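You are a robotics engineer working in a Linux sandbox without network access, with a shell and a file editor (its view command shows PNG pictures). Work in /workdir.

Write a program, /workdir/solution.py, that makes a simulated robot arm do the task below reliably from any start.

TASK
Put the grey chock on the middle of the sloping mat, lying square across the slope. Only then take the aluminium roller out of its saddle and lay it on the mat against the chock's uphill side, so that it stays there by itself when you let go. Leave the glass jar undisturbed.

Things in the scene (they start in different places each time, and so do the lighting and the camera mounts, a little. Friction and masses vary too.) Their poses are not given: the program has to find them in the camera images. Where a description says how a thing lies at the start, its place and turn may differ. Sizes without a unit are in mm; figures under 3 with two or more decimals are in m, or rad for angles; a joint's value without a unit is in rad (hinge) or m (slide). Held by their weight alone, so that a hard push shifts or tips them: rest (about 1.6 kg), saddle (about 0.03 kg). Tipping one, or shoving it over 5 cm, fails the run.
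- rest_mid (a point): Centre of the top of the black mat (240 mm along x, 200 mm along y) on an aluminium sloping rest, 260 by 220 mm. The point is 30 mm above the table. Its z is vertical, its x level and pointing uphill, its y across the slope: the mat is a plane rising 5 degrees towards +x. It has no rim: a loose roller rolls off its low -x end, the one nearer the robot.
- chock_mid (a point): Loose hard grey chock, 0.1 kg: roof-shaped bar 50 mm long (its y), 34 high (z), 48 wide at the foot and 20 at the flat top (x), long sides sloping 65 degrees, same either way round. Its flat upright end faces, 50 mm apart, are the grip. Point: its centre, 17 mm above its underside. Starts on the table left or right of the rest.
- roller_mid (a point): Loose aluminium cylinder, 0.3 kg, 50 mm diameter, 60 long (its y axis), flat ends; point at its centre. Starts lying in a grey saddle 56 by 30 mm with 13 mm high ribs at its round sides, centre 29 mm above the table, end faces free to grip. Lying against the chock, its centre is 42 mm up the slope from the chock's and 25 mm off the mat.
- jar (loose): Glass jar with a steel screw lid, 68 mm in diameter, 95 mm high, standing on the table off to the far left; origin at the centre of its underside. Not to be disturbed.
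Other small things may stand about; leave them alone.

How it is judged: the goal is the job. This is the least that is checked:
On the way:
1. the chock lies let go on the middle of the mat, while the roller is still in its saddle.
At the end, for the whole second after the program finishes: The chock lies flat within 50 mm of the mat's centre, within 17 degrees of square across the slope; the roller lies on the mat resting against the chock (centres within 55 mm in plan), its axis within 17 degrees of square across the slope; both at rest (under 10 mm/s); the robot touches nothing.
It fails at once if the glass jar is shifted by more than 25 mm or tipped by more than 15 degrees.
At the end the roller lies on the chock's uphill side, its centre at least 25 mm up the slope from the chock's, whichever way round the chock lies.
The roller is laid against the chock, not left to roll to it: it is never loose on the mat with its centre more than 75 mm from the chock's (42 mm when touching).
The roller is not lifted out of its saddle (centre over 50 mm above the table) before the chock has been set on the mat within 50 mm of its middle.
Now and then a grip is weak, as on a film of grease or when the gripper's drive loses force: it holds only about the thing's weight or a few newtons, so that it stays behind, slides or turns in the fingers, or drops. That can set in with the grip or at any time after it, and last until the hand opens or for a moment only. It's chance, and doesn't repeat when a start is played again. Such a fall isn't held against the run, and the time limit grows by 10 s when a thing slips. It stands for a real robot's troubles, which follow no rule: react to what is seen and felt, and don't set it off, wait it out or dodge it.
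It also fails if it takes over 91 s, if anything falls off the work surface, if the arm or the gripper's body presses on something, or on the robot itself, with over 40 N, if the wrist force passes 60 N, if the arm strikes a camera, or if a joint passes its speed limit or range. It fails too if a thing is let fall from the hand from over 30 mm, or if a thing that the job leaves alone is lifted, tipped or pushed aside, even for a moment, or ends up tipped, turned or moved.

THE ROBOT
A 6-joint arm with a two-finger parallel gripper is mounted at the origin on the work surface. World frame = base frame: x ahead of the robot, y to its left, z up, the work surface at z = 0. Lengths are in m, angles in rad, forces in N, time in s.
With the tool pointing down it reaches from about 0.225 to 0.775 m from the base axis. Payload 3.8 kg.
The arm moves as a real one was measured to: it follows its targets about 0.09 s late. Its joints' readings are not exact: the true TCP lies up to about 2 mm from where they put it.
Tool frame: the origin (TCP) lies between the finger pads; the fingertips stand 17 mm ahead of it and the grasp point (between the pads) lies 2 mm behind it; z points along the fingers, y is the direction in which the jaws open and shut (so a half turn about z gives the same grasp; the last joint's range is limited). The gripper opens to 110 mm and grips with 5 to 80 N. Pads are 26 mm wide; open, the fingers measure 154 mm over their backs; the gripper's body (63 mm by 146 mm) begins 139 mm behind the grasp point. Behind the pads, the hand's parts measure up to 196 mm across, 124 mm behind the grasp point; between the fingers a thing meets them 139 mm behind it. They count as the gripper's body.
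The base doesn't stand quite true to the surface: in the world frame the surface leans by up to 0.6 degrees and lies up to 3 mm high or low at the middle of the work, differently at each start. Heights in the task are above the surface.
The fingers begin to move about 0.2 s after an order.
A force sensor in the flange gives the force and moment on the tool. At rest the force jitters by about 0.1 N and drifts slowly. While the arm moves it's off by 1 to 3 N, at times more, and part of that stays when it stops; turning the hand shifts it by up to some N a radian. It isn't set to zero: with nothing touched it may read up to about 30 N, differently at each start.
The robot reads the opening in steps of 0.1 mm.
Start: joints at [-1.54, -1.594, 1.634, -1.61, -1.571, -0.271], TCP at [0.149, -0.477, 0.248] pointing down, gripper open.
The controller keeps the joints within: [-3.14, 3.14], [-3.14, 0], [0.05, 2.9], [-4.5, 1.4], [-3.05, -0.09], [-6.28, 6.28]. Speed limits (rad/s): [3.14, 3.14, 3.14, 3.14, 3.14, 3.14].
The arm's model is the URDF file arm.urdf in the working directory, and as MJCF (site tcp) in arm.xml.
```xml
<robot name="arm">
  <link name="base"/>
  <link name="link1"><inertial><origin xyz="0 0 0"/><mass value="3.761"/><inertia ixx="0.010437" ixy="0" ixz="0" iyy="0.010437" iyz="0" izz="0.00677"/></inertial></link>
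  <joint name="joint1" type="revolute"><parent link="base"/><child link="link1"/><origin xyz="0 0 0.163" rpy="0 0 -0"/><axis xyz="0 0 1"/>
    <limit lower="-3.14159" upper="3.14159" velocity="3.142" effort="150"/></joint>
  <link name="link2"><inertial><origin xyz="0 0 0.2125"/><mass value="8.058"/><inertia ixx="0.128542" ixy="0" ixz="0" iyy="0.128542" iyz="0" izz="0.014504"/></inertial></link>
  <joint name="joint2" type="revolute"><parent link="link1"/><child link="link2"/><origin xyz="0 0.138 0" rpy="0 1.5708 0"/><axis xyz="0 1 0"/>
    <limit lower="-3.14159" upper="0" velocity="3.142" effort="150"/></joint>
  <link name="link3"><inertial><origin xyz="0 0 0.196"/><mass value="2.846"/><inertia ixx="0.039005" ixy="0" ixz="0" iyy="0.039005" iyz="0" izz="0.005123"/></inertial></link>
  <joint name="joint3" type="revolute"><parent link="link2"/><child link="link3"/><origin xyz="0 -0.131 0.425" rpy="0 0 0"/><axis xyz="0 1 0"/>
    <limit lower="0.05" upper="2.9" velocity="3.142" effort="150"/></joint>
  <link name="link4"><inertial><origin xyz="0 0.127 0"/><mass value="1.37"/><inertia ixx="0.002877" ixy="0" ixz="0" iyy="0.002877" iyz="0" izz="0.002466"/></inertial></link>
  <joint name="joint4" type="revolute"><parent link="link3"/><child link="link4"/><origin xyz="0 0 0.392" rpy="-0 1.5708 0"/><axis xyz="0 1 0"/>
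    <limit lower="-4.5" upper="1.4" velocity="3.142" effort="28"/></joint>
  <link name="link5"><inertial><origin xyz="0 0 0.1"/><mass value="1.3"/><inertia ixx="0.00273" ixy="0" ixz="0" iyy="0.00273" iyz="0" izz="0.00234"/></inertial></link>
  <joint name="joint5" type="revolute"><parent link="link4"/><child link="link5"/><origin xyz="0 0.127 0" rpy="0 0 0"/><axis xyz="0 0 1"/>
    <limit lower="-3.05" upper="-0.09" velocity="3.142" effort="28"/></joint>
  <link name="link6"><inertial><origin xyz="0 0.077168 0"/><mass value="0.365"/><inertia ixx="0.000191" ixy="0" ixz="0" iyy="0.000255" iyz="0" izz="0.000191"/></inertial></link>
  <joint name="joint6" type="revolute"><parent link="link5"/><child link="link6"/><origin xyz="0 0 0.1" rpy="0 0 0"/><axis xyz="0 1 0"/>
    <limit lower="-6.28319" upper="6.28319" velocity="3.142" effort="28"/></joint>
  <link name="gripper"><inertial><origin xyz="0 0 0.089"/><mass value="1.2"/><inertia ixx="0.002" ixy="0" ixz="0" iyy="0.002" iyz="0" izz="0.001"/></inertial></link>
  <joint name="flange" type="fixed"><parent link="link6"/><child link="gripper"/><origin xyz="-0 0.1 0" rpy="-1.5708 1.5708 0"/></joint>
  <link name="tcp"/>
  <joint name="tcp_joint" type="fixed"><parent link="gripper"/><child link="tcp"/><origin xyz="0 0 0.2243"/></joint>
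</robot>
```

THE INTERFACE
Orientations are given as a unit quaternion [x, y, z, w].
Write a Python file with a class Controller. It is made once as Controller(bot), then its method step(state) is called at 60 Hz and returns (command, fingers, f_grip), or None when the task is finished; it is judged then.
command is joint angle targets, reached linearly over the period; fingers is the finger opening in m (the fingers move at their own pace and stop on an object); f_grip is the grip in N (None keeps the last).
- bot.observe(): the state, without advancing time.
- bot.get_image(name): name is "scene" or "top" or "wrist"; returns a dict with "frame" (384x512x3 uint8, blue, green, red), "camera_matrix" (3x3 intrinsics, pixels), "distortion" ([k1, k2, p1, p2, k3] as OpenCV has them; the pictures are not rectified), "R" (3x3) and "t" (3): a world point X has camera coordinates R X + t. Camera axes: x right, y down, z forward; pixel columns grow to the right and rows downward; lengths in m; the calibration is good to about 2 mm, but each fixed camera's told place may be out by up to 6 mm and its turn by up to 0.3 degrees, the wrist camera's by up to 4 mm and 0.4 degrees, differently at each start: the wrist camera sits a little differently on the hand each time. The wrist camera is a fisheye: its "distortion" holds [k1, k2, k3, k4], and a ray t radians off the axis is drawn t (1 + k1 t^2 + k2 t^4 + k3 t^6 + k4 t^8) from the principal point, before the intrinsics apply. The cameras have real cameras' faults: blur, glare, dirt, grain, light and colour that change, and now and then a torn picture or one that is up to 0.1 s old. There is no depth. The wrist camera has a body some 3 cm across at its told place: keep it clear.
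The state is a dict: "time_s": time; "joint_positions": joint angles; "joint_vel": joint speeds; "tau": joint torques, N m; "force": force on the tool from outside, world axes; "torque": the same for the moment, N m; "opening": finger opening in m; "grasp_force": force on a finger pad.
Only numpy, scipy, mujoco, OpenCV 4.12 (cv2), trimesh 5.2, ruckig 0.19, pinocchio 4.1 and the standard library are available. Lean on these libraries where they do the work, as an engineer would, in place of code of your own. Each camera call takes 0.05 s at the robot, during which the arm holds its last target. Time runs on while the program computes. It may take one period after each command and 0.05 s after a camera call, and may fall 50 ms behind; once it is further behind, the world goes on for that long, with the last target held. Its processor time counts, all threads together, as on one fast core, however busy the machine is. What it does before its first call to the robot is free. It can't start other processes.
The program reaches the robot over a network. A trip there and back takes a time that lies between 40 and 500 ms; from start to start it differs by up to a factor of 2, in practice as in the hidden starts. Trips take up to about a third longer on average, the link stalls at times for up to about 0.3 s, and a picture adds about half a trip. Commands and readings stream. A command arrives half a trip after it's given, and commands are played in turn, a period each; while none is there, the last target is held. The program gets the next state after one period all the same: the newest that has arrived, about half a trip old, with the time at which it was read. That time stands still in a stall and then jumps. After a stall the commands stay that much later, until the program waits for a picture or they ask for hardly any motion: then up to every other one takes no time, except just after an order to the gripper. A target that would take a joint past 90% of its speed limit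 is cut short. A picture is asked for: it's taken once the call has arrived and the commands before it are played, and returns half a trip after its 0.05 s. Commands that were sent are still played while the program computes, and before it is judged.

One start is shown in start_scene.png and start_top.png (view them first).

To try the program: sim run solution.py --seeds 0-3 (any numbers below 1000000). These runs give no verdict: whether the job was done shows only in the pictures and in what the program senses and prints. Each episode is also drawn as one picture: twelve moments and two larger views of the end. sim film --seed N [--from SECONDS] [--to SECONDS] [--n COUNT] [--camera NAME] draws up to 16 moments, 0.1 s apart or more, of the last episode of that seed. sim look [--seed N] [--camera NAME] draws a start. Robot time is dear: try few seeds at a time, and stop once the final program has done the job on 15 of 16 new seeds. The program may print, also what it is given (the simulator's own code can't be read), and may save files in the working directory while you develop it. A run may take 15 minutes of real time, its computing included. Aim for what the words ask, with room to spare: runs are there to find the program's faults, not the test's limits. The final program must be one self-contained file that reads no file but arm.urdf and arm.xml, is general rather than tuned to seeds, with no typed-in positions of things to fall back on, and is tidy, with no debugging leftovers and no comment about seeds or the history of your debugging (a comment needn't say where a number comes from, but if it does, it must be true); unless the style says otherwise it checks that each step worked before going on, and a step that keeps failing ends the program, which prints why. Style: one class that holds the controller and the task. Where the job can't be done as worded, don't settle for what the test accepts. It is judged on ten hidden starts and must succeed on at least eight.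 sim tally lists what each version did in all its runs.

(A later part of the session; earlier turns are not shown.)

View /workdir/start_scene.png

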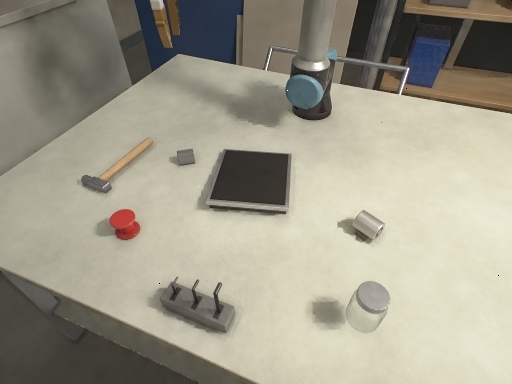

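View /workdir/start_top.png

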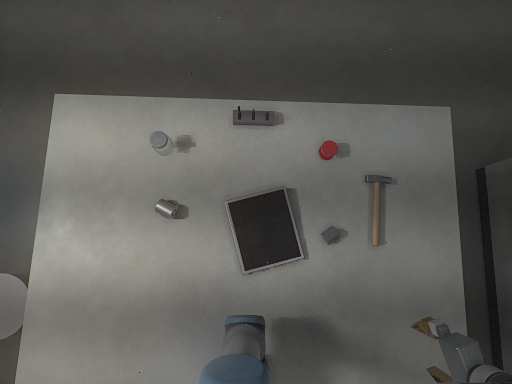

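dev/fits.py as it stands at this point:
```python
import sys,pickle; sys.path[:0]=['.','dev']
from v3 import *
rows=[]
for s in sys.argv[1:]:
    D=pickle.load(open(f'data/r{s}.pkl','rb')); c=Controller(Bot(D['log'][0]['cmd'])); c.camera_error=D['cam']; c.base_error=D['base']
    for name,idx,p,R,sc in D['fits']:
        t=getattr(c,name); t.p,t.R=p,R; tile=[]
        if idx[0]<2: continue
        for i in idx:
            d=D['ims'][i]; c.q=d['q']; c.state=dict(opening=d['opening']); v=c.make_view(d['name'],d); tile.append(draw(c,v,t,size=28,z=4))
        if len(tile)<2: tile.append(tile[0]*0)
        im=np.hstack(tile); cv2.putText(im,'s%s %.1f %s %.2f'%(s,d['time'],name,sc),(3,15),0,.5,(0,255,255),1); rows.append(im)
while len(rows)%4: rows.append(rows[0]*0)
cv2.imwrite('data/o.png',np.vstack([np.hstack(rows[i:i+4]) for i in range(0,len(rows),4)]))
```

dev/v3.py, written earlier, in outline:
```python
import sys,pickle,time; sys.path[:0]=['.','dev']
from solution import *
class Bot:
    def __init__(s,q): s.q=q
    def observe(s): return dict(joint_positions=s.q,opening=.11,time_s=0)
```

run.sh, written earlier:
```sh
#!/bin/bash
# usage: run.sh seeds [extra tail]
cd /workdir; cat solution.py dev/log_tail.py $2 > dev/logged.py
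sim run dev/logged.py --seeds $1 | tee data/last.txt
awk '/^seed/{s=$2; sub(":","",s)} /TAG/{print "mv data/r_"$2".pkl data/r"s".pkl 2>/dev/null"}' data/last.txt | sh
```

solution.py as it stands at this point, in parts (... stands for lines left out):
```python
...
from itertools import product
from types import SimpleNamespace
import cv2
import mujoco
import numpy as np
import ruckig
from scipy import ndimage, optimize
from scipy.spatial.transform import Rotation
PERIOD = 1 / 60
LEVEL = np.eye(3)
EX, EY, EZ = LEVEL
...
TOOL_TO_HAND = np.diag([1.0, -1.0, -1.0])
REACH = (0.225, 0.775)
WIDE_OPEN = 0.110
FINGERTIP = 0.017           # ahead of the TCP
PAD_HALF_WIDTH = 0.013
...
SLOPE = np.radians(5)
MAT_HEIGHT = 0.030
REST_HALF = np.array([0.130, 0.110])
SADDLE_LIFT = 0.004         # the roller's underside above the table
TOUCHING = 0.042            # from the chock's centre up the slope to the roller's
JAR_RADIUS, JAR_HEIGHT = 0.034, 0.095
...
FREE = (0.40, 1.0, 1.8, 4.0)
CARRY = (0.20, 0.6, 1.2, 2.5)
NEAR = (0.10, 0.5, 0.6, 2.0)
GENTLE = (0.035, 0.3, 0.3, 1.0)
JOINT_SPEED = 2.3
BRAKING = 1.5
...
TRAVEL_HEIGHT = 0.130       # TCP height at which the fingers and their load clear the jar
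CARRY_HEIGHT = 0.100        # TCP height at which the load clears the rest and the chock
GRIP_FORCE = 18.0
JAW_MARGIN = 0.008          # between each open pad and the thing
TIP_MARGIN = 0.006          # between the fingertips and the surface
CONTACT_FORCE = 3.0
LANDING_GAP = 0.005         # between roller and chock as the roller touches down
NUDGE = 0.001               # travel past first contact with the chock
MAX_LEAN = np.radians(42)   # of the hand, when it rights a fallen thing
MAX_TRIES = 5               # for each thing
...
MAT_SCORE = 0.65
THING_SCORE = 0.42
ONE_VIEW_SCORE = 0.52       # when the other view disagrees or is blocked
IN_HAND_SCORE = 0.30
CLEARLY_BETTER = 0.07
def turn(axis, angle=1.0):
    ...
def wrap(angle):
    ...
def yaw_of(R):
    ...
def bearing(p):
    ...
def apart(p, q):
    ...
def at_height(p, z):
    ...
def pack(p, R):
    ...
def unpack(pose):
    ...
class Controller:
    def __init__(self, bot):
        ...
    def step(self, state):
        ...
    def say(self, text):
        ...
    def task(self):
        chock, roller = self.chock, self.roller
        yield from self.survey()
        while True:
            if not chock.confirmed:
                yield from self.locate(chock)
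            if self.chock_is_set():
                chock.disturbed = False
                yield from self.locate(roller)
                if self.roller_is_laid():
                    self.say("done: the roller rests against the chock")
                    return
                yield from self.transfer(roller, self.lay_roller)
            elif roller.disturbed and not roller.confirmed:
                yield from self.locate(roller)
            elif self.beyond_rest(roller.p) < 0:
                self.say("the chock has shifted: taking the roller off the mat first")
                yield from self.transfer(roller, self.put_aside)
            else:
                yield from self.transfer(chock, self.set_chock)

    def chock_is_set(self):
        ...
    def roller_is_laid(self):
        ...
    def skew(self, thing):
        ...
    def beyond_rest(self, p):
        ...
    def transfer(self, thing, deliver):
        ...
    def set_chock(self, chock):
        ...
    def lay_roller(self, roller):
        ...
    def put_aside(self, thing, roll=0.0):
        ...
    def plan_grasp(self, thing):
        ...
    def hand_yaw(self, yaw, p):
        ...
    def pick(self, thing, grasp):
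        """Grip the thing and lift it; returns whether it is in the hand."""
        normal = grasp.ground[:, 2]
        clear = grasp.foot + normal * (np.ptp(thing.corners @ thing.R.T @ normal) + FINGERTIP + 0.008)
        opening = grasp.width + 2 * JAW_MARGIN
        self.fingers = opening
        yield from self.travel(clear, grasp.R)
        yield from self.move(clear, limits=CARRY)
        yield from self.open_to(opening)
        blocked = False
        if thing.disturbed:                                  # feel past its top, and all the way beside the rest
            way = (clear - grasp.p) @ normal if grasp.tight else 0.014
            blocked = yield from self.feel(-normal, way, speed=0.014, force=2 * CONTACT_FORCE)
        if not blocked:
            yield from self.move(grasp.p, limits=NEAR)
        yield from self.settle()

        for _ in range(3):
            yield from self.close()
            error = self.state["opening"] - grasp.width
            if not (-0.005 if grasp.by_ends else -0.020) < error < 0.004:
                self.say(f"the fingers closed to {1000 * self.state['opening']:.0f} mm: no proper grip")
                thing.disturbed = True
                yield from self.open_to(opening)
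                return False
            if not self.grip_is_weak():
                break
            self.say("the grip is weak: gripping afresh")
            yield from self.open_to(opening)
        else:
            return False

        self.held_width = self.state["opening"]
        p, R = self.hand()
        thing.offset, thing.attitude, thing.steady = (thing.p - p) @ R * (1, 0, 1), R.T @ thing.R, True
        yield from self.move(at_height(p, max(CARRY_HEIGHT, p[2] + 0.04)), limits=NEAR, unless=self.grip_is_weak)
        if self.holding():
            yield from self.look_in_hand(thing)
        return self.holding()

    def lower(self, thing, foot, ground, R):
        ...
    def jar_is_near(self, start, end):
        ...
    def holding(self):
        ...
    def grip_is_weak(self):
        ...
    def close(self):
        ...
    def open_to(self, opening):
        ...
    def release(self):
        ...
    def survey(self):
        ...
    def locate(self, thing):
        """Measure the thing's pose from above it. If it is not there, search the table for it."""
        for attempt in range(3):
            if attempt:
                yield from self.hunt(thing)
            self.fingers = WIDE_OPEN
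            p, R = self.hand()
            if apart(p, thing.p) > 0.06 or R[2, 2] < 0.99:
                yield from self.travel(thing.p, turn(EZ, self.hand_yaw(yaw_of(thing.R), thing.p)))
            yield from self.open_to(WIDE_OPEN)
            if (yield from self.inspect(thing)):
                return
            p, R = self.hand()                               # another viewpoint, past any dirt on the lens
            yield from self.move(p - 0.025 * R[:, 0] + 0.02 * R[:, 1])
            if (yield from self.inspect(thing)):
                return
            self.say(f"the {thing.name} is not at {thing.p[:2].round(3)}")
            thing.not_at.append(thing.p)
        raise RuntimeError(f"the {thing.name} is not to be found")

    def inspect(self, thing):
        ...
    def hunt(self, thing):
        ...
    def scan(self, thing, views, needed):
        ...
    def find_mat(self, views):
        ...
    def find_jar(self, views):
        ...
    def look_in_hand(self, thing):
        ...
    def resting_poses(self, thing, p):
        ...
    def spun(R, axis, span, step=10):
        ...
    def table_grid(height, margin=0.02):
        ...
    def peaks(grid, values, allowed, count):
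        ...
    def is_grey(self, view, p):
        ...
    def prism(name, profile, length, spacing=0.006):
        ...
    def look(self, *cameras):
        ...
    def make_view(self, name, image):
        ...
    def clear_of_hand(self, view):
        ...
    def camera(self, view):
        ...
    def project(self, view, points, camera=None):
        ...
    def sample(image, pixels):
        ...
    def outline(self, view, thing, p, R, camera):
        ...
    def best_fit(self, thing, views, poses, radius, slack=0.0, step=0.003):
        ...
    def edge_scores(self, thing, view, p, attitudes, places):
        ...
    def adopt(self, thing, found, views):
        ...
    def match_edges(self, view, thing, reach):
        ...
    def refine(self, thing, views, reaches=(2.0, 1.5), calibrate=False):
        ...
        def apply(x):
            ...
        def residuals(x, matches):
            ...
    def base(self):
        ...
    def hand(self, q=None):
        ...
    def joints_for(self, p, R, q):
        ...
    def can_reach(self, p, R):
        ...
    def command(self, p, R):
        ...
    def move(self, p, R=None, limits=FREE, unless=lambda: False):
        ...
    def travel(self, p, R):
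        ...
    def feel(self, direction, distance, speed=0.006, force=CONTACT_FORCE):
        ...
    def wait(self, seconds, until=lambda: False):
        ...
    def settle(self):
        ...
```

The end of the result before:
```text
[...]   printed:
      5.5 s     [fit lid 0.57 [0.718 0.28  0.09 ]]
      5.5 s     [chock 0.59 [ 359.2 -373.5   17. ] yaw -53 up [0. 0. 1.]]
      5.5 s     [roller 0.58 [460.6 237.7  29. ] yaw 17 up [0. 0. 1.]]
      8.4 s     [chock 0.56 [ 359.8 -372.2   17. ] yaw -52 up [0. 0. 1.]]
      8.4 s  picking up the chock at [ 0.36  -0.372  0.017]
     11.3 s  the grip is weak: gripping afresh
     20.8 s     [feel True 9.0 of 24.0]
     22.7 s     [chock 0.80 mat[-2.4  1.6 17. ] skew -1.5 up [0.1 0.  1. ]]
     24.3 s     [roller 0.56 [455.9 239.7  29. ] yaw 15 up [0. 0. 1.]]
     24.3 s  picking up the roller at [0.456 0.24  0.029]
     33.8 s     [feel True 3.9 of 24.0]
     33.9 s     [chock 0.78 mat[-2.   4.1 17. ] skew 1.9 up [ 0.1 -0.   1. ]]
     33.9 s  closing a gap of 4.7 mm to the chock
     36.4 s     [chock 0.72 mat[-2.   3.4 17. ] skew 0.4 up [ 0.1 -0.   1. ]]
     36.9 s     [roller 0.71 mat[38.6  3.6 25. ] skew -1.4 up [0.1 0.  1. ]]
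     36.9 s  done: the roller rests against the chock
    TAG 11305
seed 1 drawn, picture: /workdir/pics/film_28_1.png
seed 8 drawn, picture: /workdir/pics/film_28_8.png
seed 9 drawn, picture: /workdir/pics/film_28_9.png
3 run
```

```bash
cd /workdir; python - <<'E'
s=open('solution.py').read()
def rep(a,b):
    global s
    assert s.count(a)==1,(s.count(a),a)
    s=s.replace(a,b)
rep("elif roller.disturbed and not roller.confirmed:","elif roller.tries and not roller.confirmed:")
rep("""        self.held_width = self.state["opening"]
        p, R = self.hand()
""","""        p, R = self.hand()
        self.held_width, self.last_held_at = self.state["opening"], p
""")
rep("""                    self.say("done: the roller rests against the chock")
""","""                    self.say(f"done: chock {1000 * apart(chock.p, self.mat.p):.0f} mm from the middle, "
                             f"roller {1000 * apart(roller.p, chock.p):.0f} mm from it, off square by "
                             f"{np.degrees(self.skew(chock)):.0f} and {np.degrees(self.skew(roller)):.0f} degrees")
""")
open('solution.py','w').write(s)
E
sed -n 1,470p solution.py; awk 'length>120' solution.py
```

```text
"""Set the chock on the sloping mat, then lay the roller against its uphill side.

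Things are found by fitting the edges of their known shapes to the pictures. The mat doubles as a
calibration target for the cameras and for the lean of the base. Poses are in the table's frame
(z = 0 on the surface). The hand's frame has its origin at the TCP, y along the jaws and z from
the fingertips towards the wrist; the wrist camera is on its -x side.

The task is a generator that yields once per control period.
"""
from itertools import product
from types import SimpleNamespace

import cv2
import mujoco
import numpy as np
import ruckig
from scipy import ndimage, optimize
from scipy.spatial.transform import Rotation

PERIOD = 1 / 60
LEVEL = np.eye(3)
EX, EY, EZ = LEVEL

# The robot
TOOL_TO_HAND = np.diag([1.0, -1.0, -1.0])
REACH = (0.225, 0.775)
WIDE_OPEN = 0.110
FINGERTIP = 0.017           # ahead of the TCP
PAD_HALF_WIDTH = 0.013

# The things
SLOPE = np.radians(5)
MAT_HEIGHT = 0.030
REST_HALF = np.array([0.130, 0.110])
SADDLE_LIFT = 0.004         # the roller's underside above the table
TOUCHING = 0.042            # from the chock's centre up the slope to the roller's
JAR_RADIUS, JAR_HEIGHT = 0.034, 0.095

# Motion limits: speed, acceleration, turning speed, turning acceleration
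FREE = (0.40, 1.0, 1.8, 4.0)
CARRY = (0.20, 0.6, 1.2, 2.5)
NEAR = (0.10, 0.5, 0.6, 2.0)
GENTLE = (0.035, 0.3, 0.3, 1.0)
JOINT_SPEED = 2.3
BRAKING = 1.5

# Handling
TRAVEL_HEIGHT = 0.130       # TCP height at which the fingers and their load clear the jar
CARRY_HEIGHT = 0.100        # TCP height at which the load clears the rest and the chock
GRIP_FORCE = 18.0
JAW_MARGIN = 0.008          # between each open pad and the thing
TIP_MARGIN = 0.006          # between the fingertips and the surface
CONTACT_FORCE = 3.0
LANDING_GAP = 0.005         # between roller and chock as the roller touches down
NUDGE = 0.001               # travel past first contact with the chock
MAX_LEAN = np.radians(42)   # of the hand, when it rights a fallen thing
MAX_TRIES = 5               # for each thing

# Edge scores: 0 for no match, 1 for a sharp edge all along the outline
MAT_SCORE = 0.65
THING_SCORE = 0.42
ONE_VIEW_SCORE = 0.52       # when the other view disagrees or is blocked
IN_HAND_SCORE = 0.30
CLEARLY_BETTER = 0.07


def turn(axis, angle=1.0):
    return cv2.Rodrigues(np.asarray(axis * angle, float))[0]


def wrap(angle):
    """The angle within a quarter turn of zero that differs from this one by half turns."""
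    return (angle + np.pi / 2) % np.pi - np.pi / 2


def yaw_of(R):
    return np.arctan2(-R[0, 1], R[1, 1])


def bearing(p):
    return np.arctan2(p[1], p[0])


def apart(p, q):
    return np.hypot(*(p - q)[:2])


def at_height(p, z):
    return np.array([p[0], p[1], z])


def pack(p, R):
    """A pose as x, y, z, yaw, pitch, roll."""
    return np.r_[p, Rotation.from_matrix(R).as_euler("ZYX")]


def unpack(pose):
    return np.array(pose[:3]), Rotation.from_euler("ZYX", pose[3:]).as_matrix()


class Controller:
    def __init__(self, bot):
        cv2.setNumThreads(1)
        self.model = mujoco.MjModel.from_xml_path("arm.xml")
        self.data = mujoco.MjData(self.model)
        angles = np.arange(24) * np.pi / 12
        circle = np.c_[np.cos(angles), np.sin(angles)]
        self.chock = self.prism("chock", [(-.024, -.017), (.024, -.017), (.010, .017), (-.010, .017)], 0.050)
        self.roller = self.prism("roller", 0.025 * circle, 0.060)
        self.lid = self.prism("lid", 0.029 * circle, 0.010)
        self.mat = self.prism("mat", [(-.12, -.006), (.12, -.006), (.12, 0), (-.12, 0)], 0.200, spacing=0.012)

        self.base_error = np.zeros(3)                       # height, lean about x, lean about y
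        self.camera_error = {name: np.zeros(6) for name in ("top", "scene", "wrist")}
        self.first_views = None                             # the table before anything was moved
        self.held_width = None                              # finger opening on the thing in hand
        self.last_held_at = None

        self.bot = bot
        self.state = bot.observe()
        self.q = np.array(self.state["joint_positions"], float)
        self.fingers = WIDE_OPEN
        self.parking = self.hand()
        self.script = self.task()

    def step(self, state):
        self.state = state
        if self.holding():
            self.last_held_at = self.hand(state["joint_positions"])[0]
        try:
            next(self.script)
        except StopIteration:
            return None
        except RuntimeError as why:
            self.say(f"giving up: {why}")
            return None
        return self.q, self.fingers, GRIP_FORCE

    def say(self, text):
        print(f"{self.state['time_s']:5.1f} s  {text}")

    # ------------------------------------------------------------------ the task

    def task(self):
        chock, roller = self.chock, self.roller
        yield from self.survey()
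        while True:
            if not chock.confirmed:
                yield from self.locate(chock)
            if self.chock_is_set():
                chock.disturbed = False
                yield from self.locate(roller)
                if self.roller_is_laid():
                    self.say(f"done: chock {1000 * apart(chock.p, self.mat.p):.0f} mm from the middle, "
                             f"roller {1000 * apart(roller.p, chock.p):.0f} mm from it, off square by "
                             f"{np.degrees(self.skew(chock)):.0f} and {np.degrees(self.skew(roller)):.0f} degrees")
                    return
                yield from self.transfer(roller, self.lay_roller)
            elif roller.tries and not roller.confirmed:
                yield from self.locate(roller)
            elif self.beyond_rest(roller.p) < 0:
                self.say("the chock has shifted: taking the roller off the mat first")
                yield from self.transfer(roller, self.put_aside)
            else:
                yield from self.transfer(chock, self.set_chock)

    def chock_is_set(self):
        """Whether it lies flat and square mid-mat. Once the roller is on, less is worth redoing."""
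        offset, skew = (0.030, 10) if self.beyond_rest(self.roller.p) < 0 else (0.015, 5)
        return (self.chock.R[:, 2] @ self.mat.R[:, 2] > 0.99 and apart(self.chock.p, self.mat.p) < offset
                and abs(self.skew(self.chock)) < np.radians(skew))

    def roller_is_laid(self):
        uphill, across, _ = (self.roller.p - self.chock.p) @ self.mat.R
        return (abs(self.roller.R[2, 1]) < 0.1 and abs(uphill - TOUCHING) < 0.008 and abs(across) < 0.018
                and abs(self.skew(self.roller)) < np.radians(10))

    def skew(self, thing):
        return wrap(yaw_of(self.mat.R.T @ thing.R))

    def beyond_rest(self, p):
        """How far points lie outside the rest's footprint; negative inside it."""
        return (np.abs((p - self.mat.p)[..., :2] @ turn(EZ, yaw_of(self.mat.R))[:2, :2]) - REST_HALF).max(-1)

    def transfer(self, thing, deliver):
        """One try at taking a thing to its place. Leaves the hand open and empty above the table."""
        if not thing.tries:
            thing.home = thing.p
        thing.tries += 1
        if thing.tries > MAX_TRIES:
            raise RuntimeError(f"the {thing.name} is not in place after {MAX_TRIES} tries")
        grasp = self.plan_grasp(thing)
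        self.say(f"picking up the {thing.name} at {thing.p.round(3)}")
        if (yield from self.pick(thing, grasp)):
            if self.grip_is_weak() or not thing.steady:
                self.say(f"the {thing.name} is slipping: putting it back to grip it afresh")
                yield from self.lower(thing, grasp.foot, grasp.ground, grasp.R)
            elif grasp.by_ends and not grasp.roll:
                yield from deliver(thing)
            else:
                self.say(f"the {thing.name} lies awkwardly: moving it to bare table")
                yield from self.put_aside(thing, grasp.roll)
        if self.held_width and not self.holding():
            self.say(f"the {thing.name} has slipped out of the fingers")
            thing.p, thing.disturbed = self.last_held_at, True
        yield from self.release()
        yield from self.move(at_height(self.hand()[0], TRAVEL_HEIGHT), limits=CARRY)
        thing.confirmed = False
        if self.beyond_rest(thing.p) < 0.03:
            self.chock.confirmed = False

    def set_chock(self, chock):
        yield from self.lower(chock, self.mat.p, self.mat.R, self.mat.R)

    def lay_roller(self, roller):
        """Touch down just uphill of the chock, then move down the slope until the two meet."""
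        chock = self.chock
        frame = self.mat.R @ turn(EZ, self.skew(chock))
        uphill, normal = frame[:, 0], frame[:, 2]
        foot = chock.p - normal * ((chock.p - self.mat.p) @ normal) + uphill * (TOUCHING + LANDING_GAP)
        if not (yield from self.lower(roller, foot, self.mat.R, frame)):
            return
        views = yield from self.look("wrist")
        found = self.best_fit(chock, views, [(chock.p, chock.ground, self.spun(chock.R, normal, 15))], 0.015)
        if found.score > THING_SCORE:
            self.adopt(chock, found, views)
        elif not roller.steady:                              # hanging low, it may have struck the chock
            self.say("the chock is not to be seen: taking the roller away again")
            chock.disturbed, chock.confirmed = True, False
            yield from self.put_aside(roller)
            return
        gap = (roller.p - chock.p) @ uphill - TOUCHING
        self.say(f"closing a gap of {1000 * gap:.1f} mm to the chock")
        slide = -uphill * max(gap + NUDGE, 0)
        yield from self.move(self.hand()[0] + slide, limits=GENTLE)
        roller.p = roller.p + slide
        yield from self.settle()

    def put_aside(self, thing, roll=0.0):
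        """Put the thing where the chock lay. The jaws line up with the base, so a lean needs no reach."""
        spot = at_height(self.chock.home, 0)
        R = turn(EZ, self.hand_yaw(bearing(spot) + np.pi / 2, spot)) @ turn(EY, roll / 2)
        yield from self.lower(thing, spot, LEVEL, R)
        thing.disturbed = True

    # ------------------------------------------------------------------ picking and placing

    def plan_grasp(self, thing):
        """Grip the end faces if the fingers fit there, else the thing's width.

        `roll` is the turn about the jaws that lets a fallen thing drop back the right way up.
        """
        normal = thing.ground[:, 2]
        local = thing.ground.T @ thing.R
        on_end, propped = abs(local[2, 1]) > 0.95, 0.3 < abs(local[2, 1]) <= 0.95
        jaws = local[:, 2] if on_end else local[:, 1]
        options = []
        for across in (False, True):
            yaw = self.hand_yaw(yaw_of(thing.ground) + bearing(jaws) + (0 if across else np.pi / 2), thing.p)
            R = thing.ground @ turn(EZ, yaw - yaw_of(thing.ground))
            width = np.ptp(thing.corners @ thing.R.T @ R[:, 1])
            tips = [thing.p + R @ (x, side * (width / 2 + JAW_MARGIN + 0.008), 0)
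                    for x, side in product((-PAD_HALF_WIDTH, PAD_HALF_WIDTH), (-1, 1))]
            room = self.beyond_rest(np.array(tips)).min() if thing.ground is LEVEL else np.inf
            options.append((min(room, 0) - (propped and not across), not across, R, width, propped or room < 0.015))
        _, lengthwise, R, width, tight = max(options, key=lambda option: option[:2])

        by_ends = lengthwise and not on_end
        _, axis, up = (R.T @ thing.R).T
        roll = 0.0
        if on_end or propped:
            roll = wrap(np.pi / 2 - np.arctan2(axis[0], axis[2]))
        elif by_ends and thing is self.chock and up[2] < 0.9:
            roll = -np.arctan2(up[0], up[2])
        roll = np.clip(roll, -2 * MAX_LEAN, 2 * MAX_LEAN)

        depth = -(thing.corners @ thing.R.T @ normal).min()
        foot = thing.p - depth * normal
        for share, roll in product((0.5, 0.25, 0.0), (roll, -roll) if on_end else (roll,)):
            lean = -share * roll
            tip = FINGERTIP * np.cos(lean) + PAD_HALF_WIDTH * abs(np.sin(lean))
            p = foot + normal * max(tip + TIP_MARGIN, depth - 0.002)
            if all(self.can_reach(q, R @ turn(EY, lean)) for q in (p, at_height(p, TRAVEL_HEIGHT))):
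                return SimpleNamespace(p=p, R=R @ turn(EY, lean), width=width, by_ends=by_ends, roll=roll,
                                       tight=tight, foot=foot, ground=thing.ground)
        raise RuntimeError(f"the {thing.name} lies out of reach at {thing.p.round(3)}")

    def hand_yaw(self, yaw, p):
        """Of the two yaws that line the jaws up alike at p, the one with the camera towards the base.

        If it is sideways in both, the one that is nearer the hand's present yaw.
        """
        options = bearing(p) + wrap(yaw - bearing(p)) + np.array([0, -np.pi, np.pi])
        options = options[np.abs(options - bearing(p)) < np.radians(100)]
        return options[np.abs(options - yaw_of(self.hand()[1])).argmin()]

    def pick(self, thing, grasp):
        """Grip the thing and lift it; returns whether it is in the hand."""
        normal = grasp.ground[:, 2]
        clear = grasp.foot + normal * (np.ptp(thing.corners @ thing.R.T @ normal) + FINGERTIP + 0.008)
        opening = grasp.width + 2 * JAW_MARGIN
        self.fingers = opening
        yield from self.travel(clear, grasp.R)
        yield from self.move(clear, limits=CARRY)
        yield from self.open_to(opening)
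        blocked = False
        if thing.disturbed:                                  # feel past its top, and all the way beside the rest
            way = (clear - grasp.p) @ normal if grasp.tight else 0.014
            blocked = yield from self.feel(-normal, way, speed=0.014, force=2 * CONTACT_FORCE)
        if not blocked:
            yield from self.move(grasp.p, limits=NEAR)
        yield from self.settle()

        for _ in range(3):
            yield from self.close()
            error = self.state["opening"] - grasp.width
            if not (-0.005 if grasp.by_ends else -0.020) < error < 0.004:
                self.say(f"the fingers closed to {1000 * self.state['opening']:.0f} mm: no proper grip")
                thing.disturbed = True
                yield from self.open_to(opening)
                return False
            if not self.grip_is_weak():
                break
            self.say("the grip is weak: gripping afresh")
            yield from self.open_to(opening)
        else:
            return False

        p, R = self.hand()
        self.held_width, self.last_held_at = self.state["opening"], p
        thing.offset, thing.attitude, thing.steady = (thing.p - p) @ R * (1, 0, 1), R.T @ thing.R, True
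        yield from self.move(at_height(p, max(CARRY_HEIGHT, p[2] + 0.04)), limits=NEAR, unless=self.grip_is_weak)
        if self.holding():
            yield from self.look_in_hand(thing)
        return self.holding()

    def lower(self, thing, foot, ground, R):
        """Carry the thing over `foot` and feel it down onto the surface; returns whether it is still held.

        The quick part of the way ends with the fingertips as high as the thing is tall, so that
        they cannot run into it if it falls ahead of them.
        """
        normal = ground[:, 2]
        heights = thing.corners @ (R @ thing.attitude).T @ normal
        offset = R @ thing.offset
        over = foot - offset + normal * (offset @ normal)
        above = over + normal * (np.ptp(heights) + FINGERTIP)
        start = self.hand()[0]
        if apart(start, above) > 0.02:
            height = max(CARRY_HEIGHT, above[2], TRAVEL_HEIGHT if self.jar_is_near(start, above) else 0)
            yield from self.move(at_height(start, height), limits=NEAR)
            yield from self.move(at_height(above, height), R, CARRY)
        elif np.allclose(self.hand()[1], R, atol=0.05):      # going straight back down
            above[2] = min(above[2], start[2])
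        if self.holding():
            yield from self.move(above, R, NEAR)
            yield from self.look_in_hand(thing)
        if not self.holding():
            return False

        resting = foot - normal * (thing.corners @ thing.R.T @ normal).min()
        untouched = self.state["force"]
        if not (yield from self.move(self.hand()[0] + resting - thing.p + 0.006 * normal, limits=GENTLE,
                                     unless=lambda: (self.state["force"] - untouched) @ normal > 2 * CONTACT_FORCE)):
            yield from self.move(self.hand(self.state["joint_positions"])[0] + 0.003 * normal, limits=NEAR)
        if self.grip_is_weak():                              # it will slide rather than push back
            yield from self.feel(-normal, 0.010)
        elif not (yield from self.feel(-normal, (self.hand()[0] - foot) @ normal - FINGERTIP + 0.012)):
            raise RuntimeError(f"no surface is felt under the {thing.name}")
        thing.p, thing.ground = resting, ground
        thing.disturbed = thing is self.chock and (thing.disturbed or not thing.steady)
        return self.holding()

    def jar_is_near(self, start, end):
        if self.lid.p is None:
            return True
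        return min(apart(p, self.lid.p) for p in np.linspace(start, end, 30)) < JAR_RADIUS + 0.075

    def holding(self):
        return self.held_width is not None and self.state["opening"] > 0.7 * self.held_width

    def grip_is_weak(self):
        return self.state["grasp_force"] < 0.85 * GRIP_FORCE

    def close(self):
        start = self.state["opening"]
        self.fingers = 0.0
        yield from self.wait(1.5, until=lambda: self.state["opening"] < start - 0.003)
        yield from self.wait(0.25)

    def open_to(self, opening):
        self.fingers = opening
        if not (yield from self.wait(2.0, until=lambda: abs(self.state["opening"] - opening) < 0.002)):
            raise RuntimeError("the fingers do not open")

    def release(self):
        width, self.held_width = self.held_width, None
        if width:
            yield from self.open_to(width + 2 * JAW_MARGIN)

    # ------------------------------------------------------------------ finding things

    def survey(self):
        """Find everything, and calibrate on the mat with the hand turned both ways above it."""
        for _ in range(3):
            self.first_views = yield from self.look("top", "scene")
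            if self.find_mat(self.first_views):
                break
        else:
            raise RuntimeError("the mat is not to be seen")
        self.refine(self.mat, self.first_views, reaches=(4, 2), calibrate=True)
        views = list(self.first_views)
        for yaw in (np.pi / 2, -np.pi / 2):
            yield from self.travel(self.mat.p, turn(EZ, yaw))
            views += yield from self.look("wrist")
        self.refine(self.mat, views, reaches=(4, 2, 1.5), calibrate=True)
        self.find_jar(self.first_views)
        for thing in (self.chock, self.roller):
            if not self.scan(thing, self.first_views, THING_SCORE):
                yield from self.hunt(thing)

    def locate(self, thing):
        """Measure the thing's pose from above it. If it is not there, search the table for it."""
        for attempt in range(3):
            if attempt:
                yield from self.hunt(thing)
            self.fingers = WIDE_OPEN
            p, R = self.hand()
            if apart(p, thing.p) > 0.06 or R[2, 2] < 0.99:
                yield from self.travel(thing.p, turn(EZ, self.hand_yaw(yaw_of(thing.R), thing.p)))
            yield from self.open_to(WIDE_OPEN)
            if (yield from self.inspect(thing)):
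                return
            p, R = self.hand()                               # another viewpoint, past any dirt on the lens
            yield from self.move(p - 0.025 * R[:, 0] + 0.02 * R[:, 1])
            if (yield from self.inspect(thing)):
                return
            self.say(f"the {thing.name} is not at {thing.p[:2].round(3)}")
            thing.not_at.append(thing.p)
        raise RuntimeError(f"the {thing.name} is not to be found")

    def inspect(self, thing):
        """Look for the thing near where it is thought to be; returns whether it is there."""
        behind_roller = (thing is self.chock and apart(thing.p, self.roller.p) < 0.08
                         and not thing.disturbed and not self.roller.disturbed)
        views = yield from self.look(*(["wrist"] if behind_roller else ["wrist", "scene"]))
        poses = self.resting_poses(thing, thing.p)
        for views, needed in ((views, THING_SCORE), (views[:1], ONE_VIEW_SCORE)):
            fits = [self.best_fit(thing, views, [pose], 0.036 if thing.disturbed else 0.018, slack=0.003)
                    for pose in poses]
            found = max(fits, key=lambda fit: fit.score)
            if found.score > needed:
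                break
        else:
            return False

        rivals = [fit for fit in fits if fit.score > found.score - CLEARLY_BETTER]
        if thing is self.chock and len(rivals) > 1:          # only its end face shows well which way up it lies
            R = turn(EZ, self.hand_yaw(yaw_of(found.R), found.p))
            viewpoints = [found.p + R @ (0.03, side * 0.15, 0) for side in (-1, 1)]
            yield from self.travel(min(viewpoints, key=lambda p: abs(np.hypot(*p[:2]) - np.mean(REACH))), R)
            views = views + (yield from self.look("wrist"))
            poses = [(fit.p, fit.ground, self.spun(fit.R, fit.ground[:, 2], 10, step=5)) for fit in rivals]
            found = self.best_fit(thing, views, poses, 0.006, slack=0.003)
        self.adopt(thing, found, views)
        thing.confirmed = True
        return True

    def hunt(self, thing):
        """Take the arm out of the fixed cameras' way and search the whole table."""
```

```bash
cd /workdir; python - <<'E'
s=open('solution.py').read()
def rep(a,b):
    global s
    assert s.count(a)==1,(s.count(a),a)
    s=s.replace(a,b)
rep("JOINT_SPEED = 2.3\nBRAKING = 1.5\n","JOINT_SPEED = 2.3           # a move slows down to keep every joint under this\nBRAKING = 1.5               # deceleration when a move is broken off\n")
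rep("""        self.lid = self.prism(""","""        # The size of the jar's lid and the mat's thickness are as measured in pictures.
        self.lid = self.prism(""")
rep('''        """Grip the end faces if the fingers fit there, else the thing's width.
''','''        """Grip the end faces if the rest leaves the fingers room there, else across the thing.
''')
open('solution.py','w').write(s)
E
cat > dev/t.py <<'E'


_Logged = Controller
class Controller(_Logged):
    weak = False; name = None; done = ()
    def transfer(s, thing, deliver):
        s.name = thing.name
        yield from super().transfer(thing, deliver)
    def step(s, state):
        out = super().step(state)
        if out is None: return out
        if s.held_width and s.name not in s.done: s.done += (s.name,); s.weak = True
        if not s.held_width: s.weak = False
        return (out[0], out[1], 5.0) if s.weak else out
E
dev/run.sh 10 dev/t.py
cat > dev/t.py <<'E'


_Logged = Controller
class Controller(_Logged):
    def chock_is_set(s):
        if s.roller.tries and s.chock.tries < 2: return False
        return super().chock_is_set()
E
dev/run.sh 11 dev/t.py
```

```text
seed 10: ran (64.18 s, 0.99 s of it while the program computed)
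  peaks (forces smoothed over 0.04 s; joint_speed as a share of its limit): {'wrist_N': 21.5, 'joint_speed': 0.57}
  printed:
      5.5 s     [fit lid 0.65 [0.754 0.236 0.09 ]]
      5.5 s     [chock 0.71 [635.8 243.2  17. ] yaw -17 up [0. 0. 1.]]
      5.5 s     [roller 0.60 [ 554.9 -302.6   29. ] yaw 24 up [0. 0. 1.]]
      8.3 s     [chock 0.59 [636.8 234.   17. ] yaw -14 up [0. 0. 1.]]
      8.3 s  picking up the chock at [0.637 0.234 0.017]
     11.5 s     [pad force 5.1]
     12.2 s  the chock is slipping: putting it back to grip it afresh
     14.8 s     [feel True 5.8 of 10.0]
     16.8 s     [chock 0.60 [638.5 237.5  17. ] yaw -4 up [0. 0. 1.]]
     16.8 s  picking up the chock at [0.639 0.238 0.017]
     27.3 s     [feel True 6.2 of 24.0]
     29.2 s     [chock 0.60 mat[-1.1 11.3 17. ] skew -6.5 up [0.1 0.  1. ]]
     29.2 s  picking up the chock at [0.532 0.012 0.047]
     37.5 s     [feel True 5.8 of 24.0]
     39.3 s     [chock 0.62 mat[-1.5 -0.4 17. ] skew 3.8 up [ 0.1 -0.   1. ]]
     41.2 s     [roller 0.45 [ 557.8 -308.7   29. ] yaw 27 up [0. 0. 1.]]
     41.2 s  picking up the roller at [ 0.558 -0.309  0.029]
     44.4 s     [pad force 5.0]
     45.1 s  the roller is slipping: putting it back to grip it afresh
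     47.6 s     [feel True 5.6 of 10.0]
     49.5 s     [roller 0.46 [ 557. -308.   29.] yaw 26 up [0. 0. 1.]]
     49.5 s  picking up the roller at [ 0.557 -0.308  0.029]
     59.5 s     [feel True 4.2 of 24.0]
     59.6 s     [chock 0.72 mat[ 0.3  0.3 17. ] skew 1.8 up [ 0.1 -0.   1. ]]
     59.6 s  closing a gap of 3.2 mm to the chock
     62.1 s     [chock 0.69 mat[-2.2 -0.7 17. ] skew 1.8 up [ 0.1 -0.   1. ]]
     62.4 s     [roller 0.62 mat[34.9  2.2 25. ] skew 2.0 up [ 0.1 -0.   1. ]]
     62.4 s  done: chock 4 mm from the middle, roller 36 mm from it, off square by 2 and 2 degrees
    TAG 27956
seed 10 drawn, picture: /workdir/pics/film_29_10.png
1 run
seed 11: ran (85.71 s, 1.14 s of it while the program computed)
  peaks (forces smoothed over 0.04 s; joint_speed as a share of its limit): {'wrist_N': 22.47, 'joint_speed': 0.63}
  printed:
      5.9 s     [fit lid 0.42 [0.734 0.332 0.09 ]]
      5.9 s     [chock 0.69 [ 613.3 -358.1   17. ] yaw -18 up [0. 0. 1.]]
      5.9 s     [roller 0.51 [546.6 368.   29. ] yaw -29 up [0. 0. 1.]]
      8.9 s     [chock 0.62 [ 619.7 -352.4   17. ] yaw -13 up [0. 0. 1.]]
      8.9 s  picking up the chock at [ 0.62  -0.352  0.017]
     21.0 s     [feel True 7.4 of 24.0]
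     23.0 s     [chock 0.69 mat[-1.9  4.3 17. ] skew -2.2 up [0.1 0.  1. ]]
     25.0 s     [roller 0.54 [553.6 371.8  29. ] yaw -32 up [0. 0. 1.]]
     25.0 s  picking up the roller at [0.554 0.372 0.029]
     36.0 s     [feel True 5.2 of 24.0]
     36.1 s     [chock 0.70 mat[-1.2  5.5 17. ] skew -0.6 up [0.1 0.  1. ]]
     36.1 s  closing a gap of 4.4 mm to the chock
     38.8 s     [chock 0.71 mat[-1.4  5.5 17. ] skew -1.1 up [0.1 0.  1. ]]
     39.2 s     [roller 0.65 mat[41.7  7.7 25. ] skew -1.5 up [0.1 0.  1. ]]
     39.2 s  the chock has shifted: taking the roller off the mat first
     39.2 s  picking up the roller at [0.473 0.07  0.059]
     50.6 s     [feel True 3.8 of 24.0]
     52.7 s     [roller 0.59 [ 614.2 -353.1   25. ] yaw 61 up [0. 0. 1.]]
     52.7 s  picking up the chock at [0.432 0.079 0.047]
     62.7 s     [feel True 5.8 of 24.0]
     64.8 s     [chock 0.69 mat[-1.7  4.2 17. ] skew -1.1 up [0.1 0.  1. ]]
     67.2 s     [roller 0.61 [ 614.8 -352.9   25. ] yaw 62 up [0. 0. 1.]]
     67.2 s  picking up the roller at [ 0.615 -0.353  0.025]
     70.0 s     [feel False 14.0 of 14.0]
     80.4 s     [feel True 7.4 of 24.0]
     80.5 s     [chock 0.71 mat[-0.9  5.5 17. ] skew 0.5 up [ 0.1 -0.   1. ]]
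     80.5 s  closing a gap of 4.3 mm to the chock
     83.4 s     [chock 0.70 mat[-1.4  5.6 17. ] skew 0.1 up [ 0.1 -0.   1. ]]
     83.7 s     [roller 0.65 mat[36.9  8.2 25. ] skew -4.7 up [0.1 0.  1. ]]
     83.7 s  done: chock 6 mm from the middle, roller 38 mm from it, off square by 0 and -5 degrees
    TAG 13830
seed 11 drawn, picture: /workdir/pics/film_30_11.png
1 run
```

```bash
cd /workdir; python dev/fits.py 10 11; cp data/o.png data/o2.png; cat > dev/cal3.py <<'E'
import sys,pickle; sys.path[:0]=['.','dev']
from v3 import *
np.set_printoptions(suppress=True,precision=1,linewidth=200)
rows=[]
for s in sys.argv[1:]:
    D=pickle.load(open(f'data/r{s}.pkl','rb')); c=Controller(Bot(D['log'][0]['cmd'])); c.camera_error=D['cam']; c.base_error=D['base']; c.mat.p,c.mat.R=D['things']['mat']
    print(s,'base',c.base_error*1e3,*[e*1e3 for e in c.camera_error.values()])
    def V(i):
        d=D['ims'][i]; c.q=d['q']; c.state=dict(opening=d['opening']); return c.make_view(d['name'],d)
    vs=[V(i) for i in range(4)]
    print('   ',[ (round(float(c.best_fit(c.mat,[v],[(c.mat.p,LEVEL,[c.mat.R])],0).score),2),len(c.match_edges(v,c.mat,1.5)[0])) for v in vs])
    rows.append(np.hstack([draw(c,v,c.mat,75,3) for v in vs]))
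cv2.imwrite('data/o.png',np.vstack(rows[:3]))
E
python dev/cal3.py 10 11 9 8 1 4 6
```

View /workdir/data/o.png

View /workdir/data/o2.png

```text
10 base [-0.2  1.3 -2.6] [-1.6 -0.5  0.8 -0.6  1.9 -0.8] [ 0.2  1.3  4.1  2.5 -0.4 -0. ] [ 1.4  3.  -1.1  3.6 -2.8 23. ]
    [(0.98, 74), (0.95, 71), (0.62, 41), (0.36, 38)]
11 base [2.3 0.1 3.3] [-0.6  0.1  1.1 -0.1  0.5 -0.8] [ 1.7 -0.  -1.9 -0.8 -2.2 -0.1] [ 2.5 -1.2 -2.5 -1.2 -3.7 21.8]
    [(0.95, 74), (0.97, 76), (0.68, 44), (0.44, 37)]
9 base [-3.8 -0.9 -2.4] [ 1.1  2.3  0.3  2.7 -1.3 -0.1] [-2.9 -1.1  0.2  0.7  2.4 -1.2] [ 0.5 -1.5  3.5 -1.2 -1.9 20.4]
    [(0.96, 76), (0.94, 71), (0.61, 41), (0.57, 41)]
8 base [ 0.3 -0.4  0.2] [-1.6 -0.2  2.  -0.5  1.4 -0.7] [ 0.9 -1.6  0.2 -1.5 -1.1  0.1] [ 0.4 -1.5 -1.1 -2.  -0.8 18.7]
    [(0.98, 76), (0.96, 76), (0.68, 45), (0.77, 51)]
1 base [ 0.4  0.2 -3.6] [ 3.4 -2.7  0.8 -3.2 -4.1 -0.4] [ 1.1 -0.4  0.9  0.8 -0.9 -0.6] [ 1.9 -2.2 -1.2 -2.1 -3.7 15.1]
    [(0.98, 74), (0.96, 74), (0.72, 50), (0.71, 43)]
4 base [ 0.8 -1.7  2.1] [ 1.7 -0.9  0.1 -1.1 -2.   0.1] [-0.9  5.8 -3.2  4.2  0.6 -0.7] [ 0.2 -0.1 -1.7 -0.5 -0.5 16.2]
    [(0.97, 74), (0.98, 76), (0.68, 45), (0.67, 47)]
6 base [-1.3 -1.4  2. ] [ 0.2 -0.7  1.1 -0.8 -0.4 -0.2] [-0.2 -1.1 -1.7 -1.1 -0.5 -0.8] [-0.3 -1.4  1.4 -1.7 -0.4 23.5]
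    [(0.97, 76), (0.99, 76), (0.74, 43), (0.72, 48)]
```

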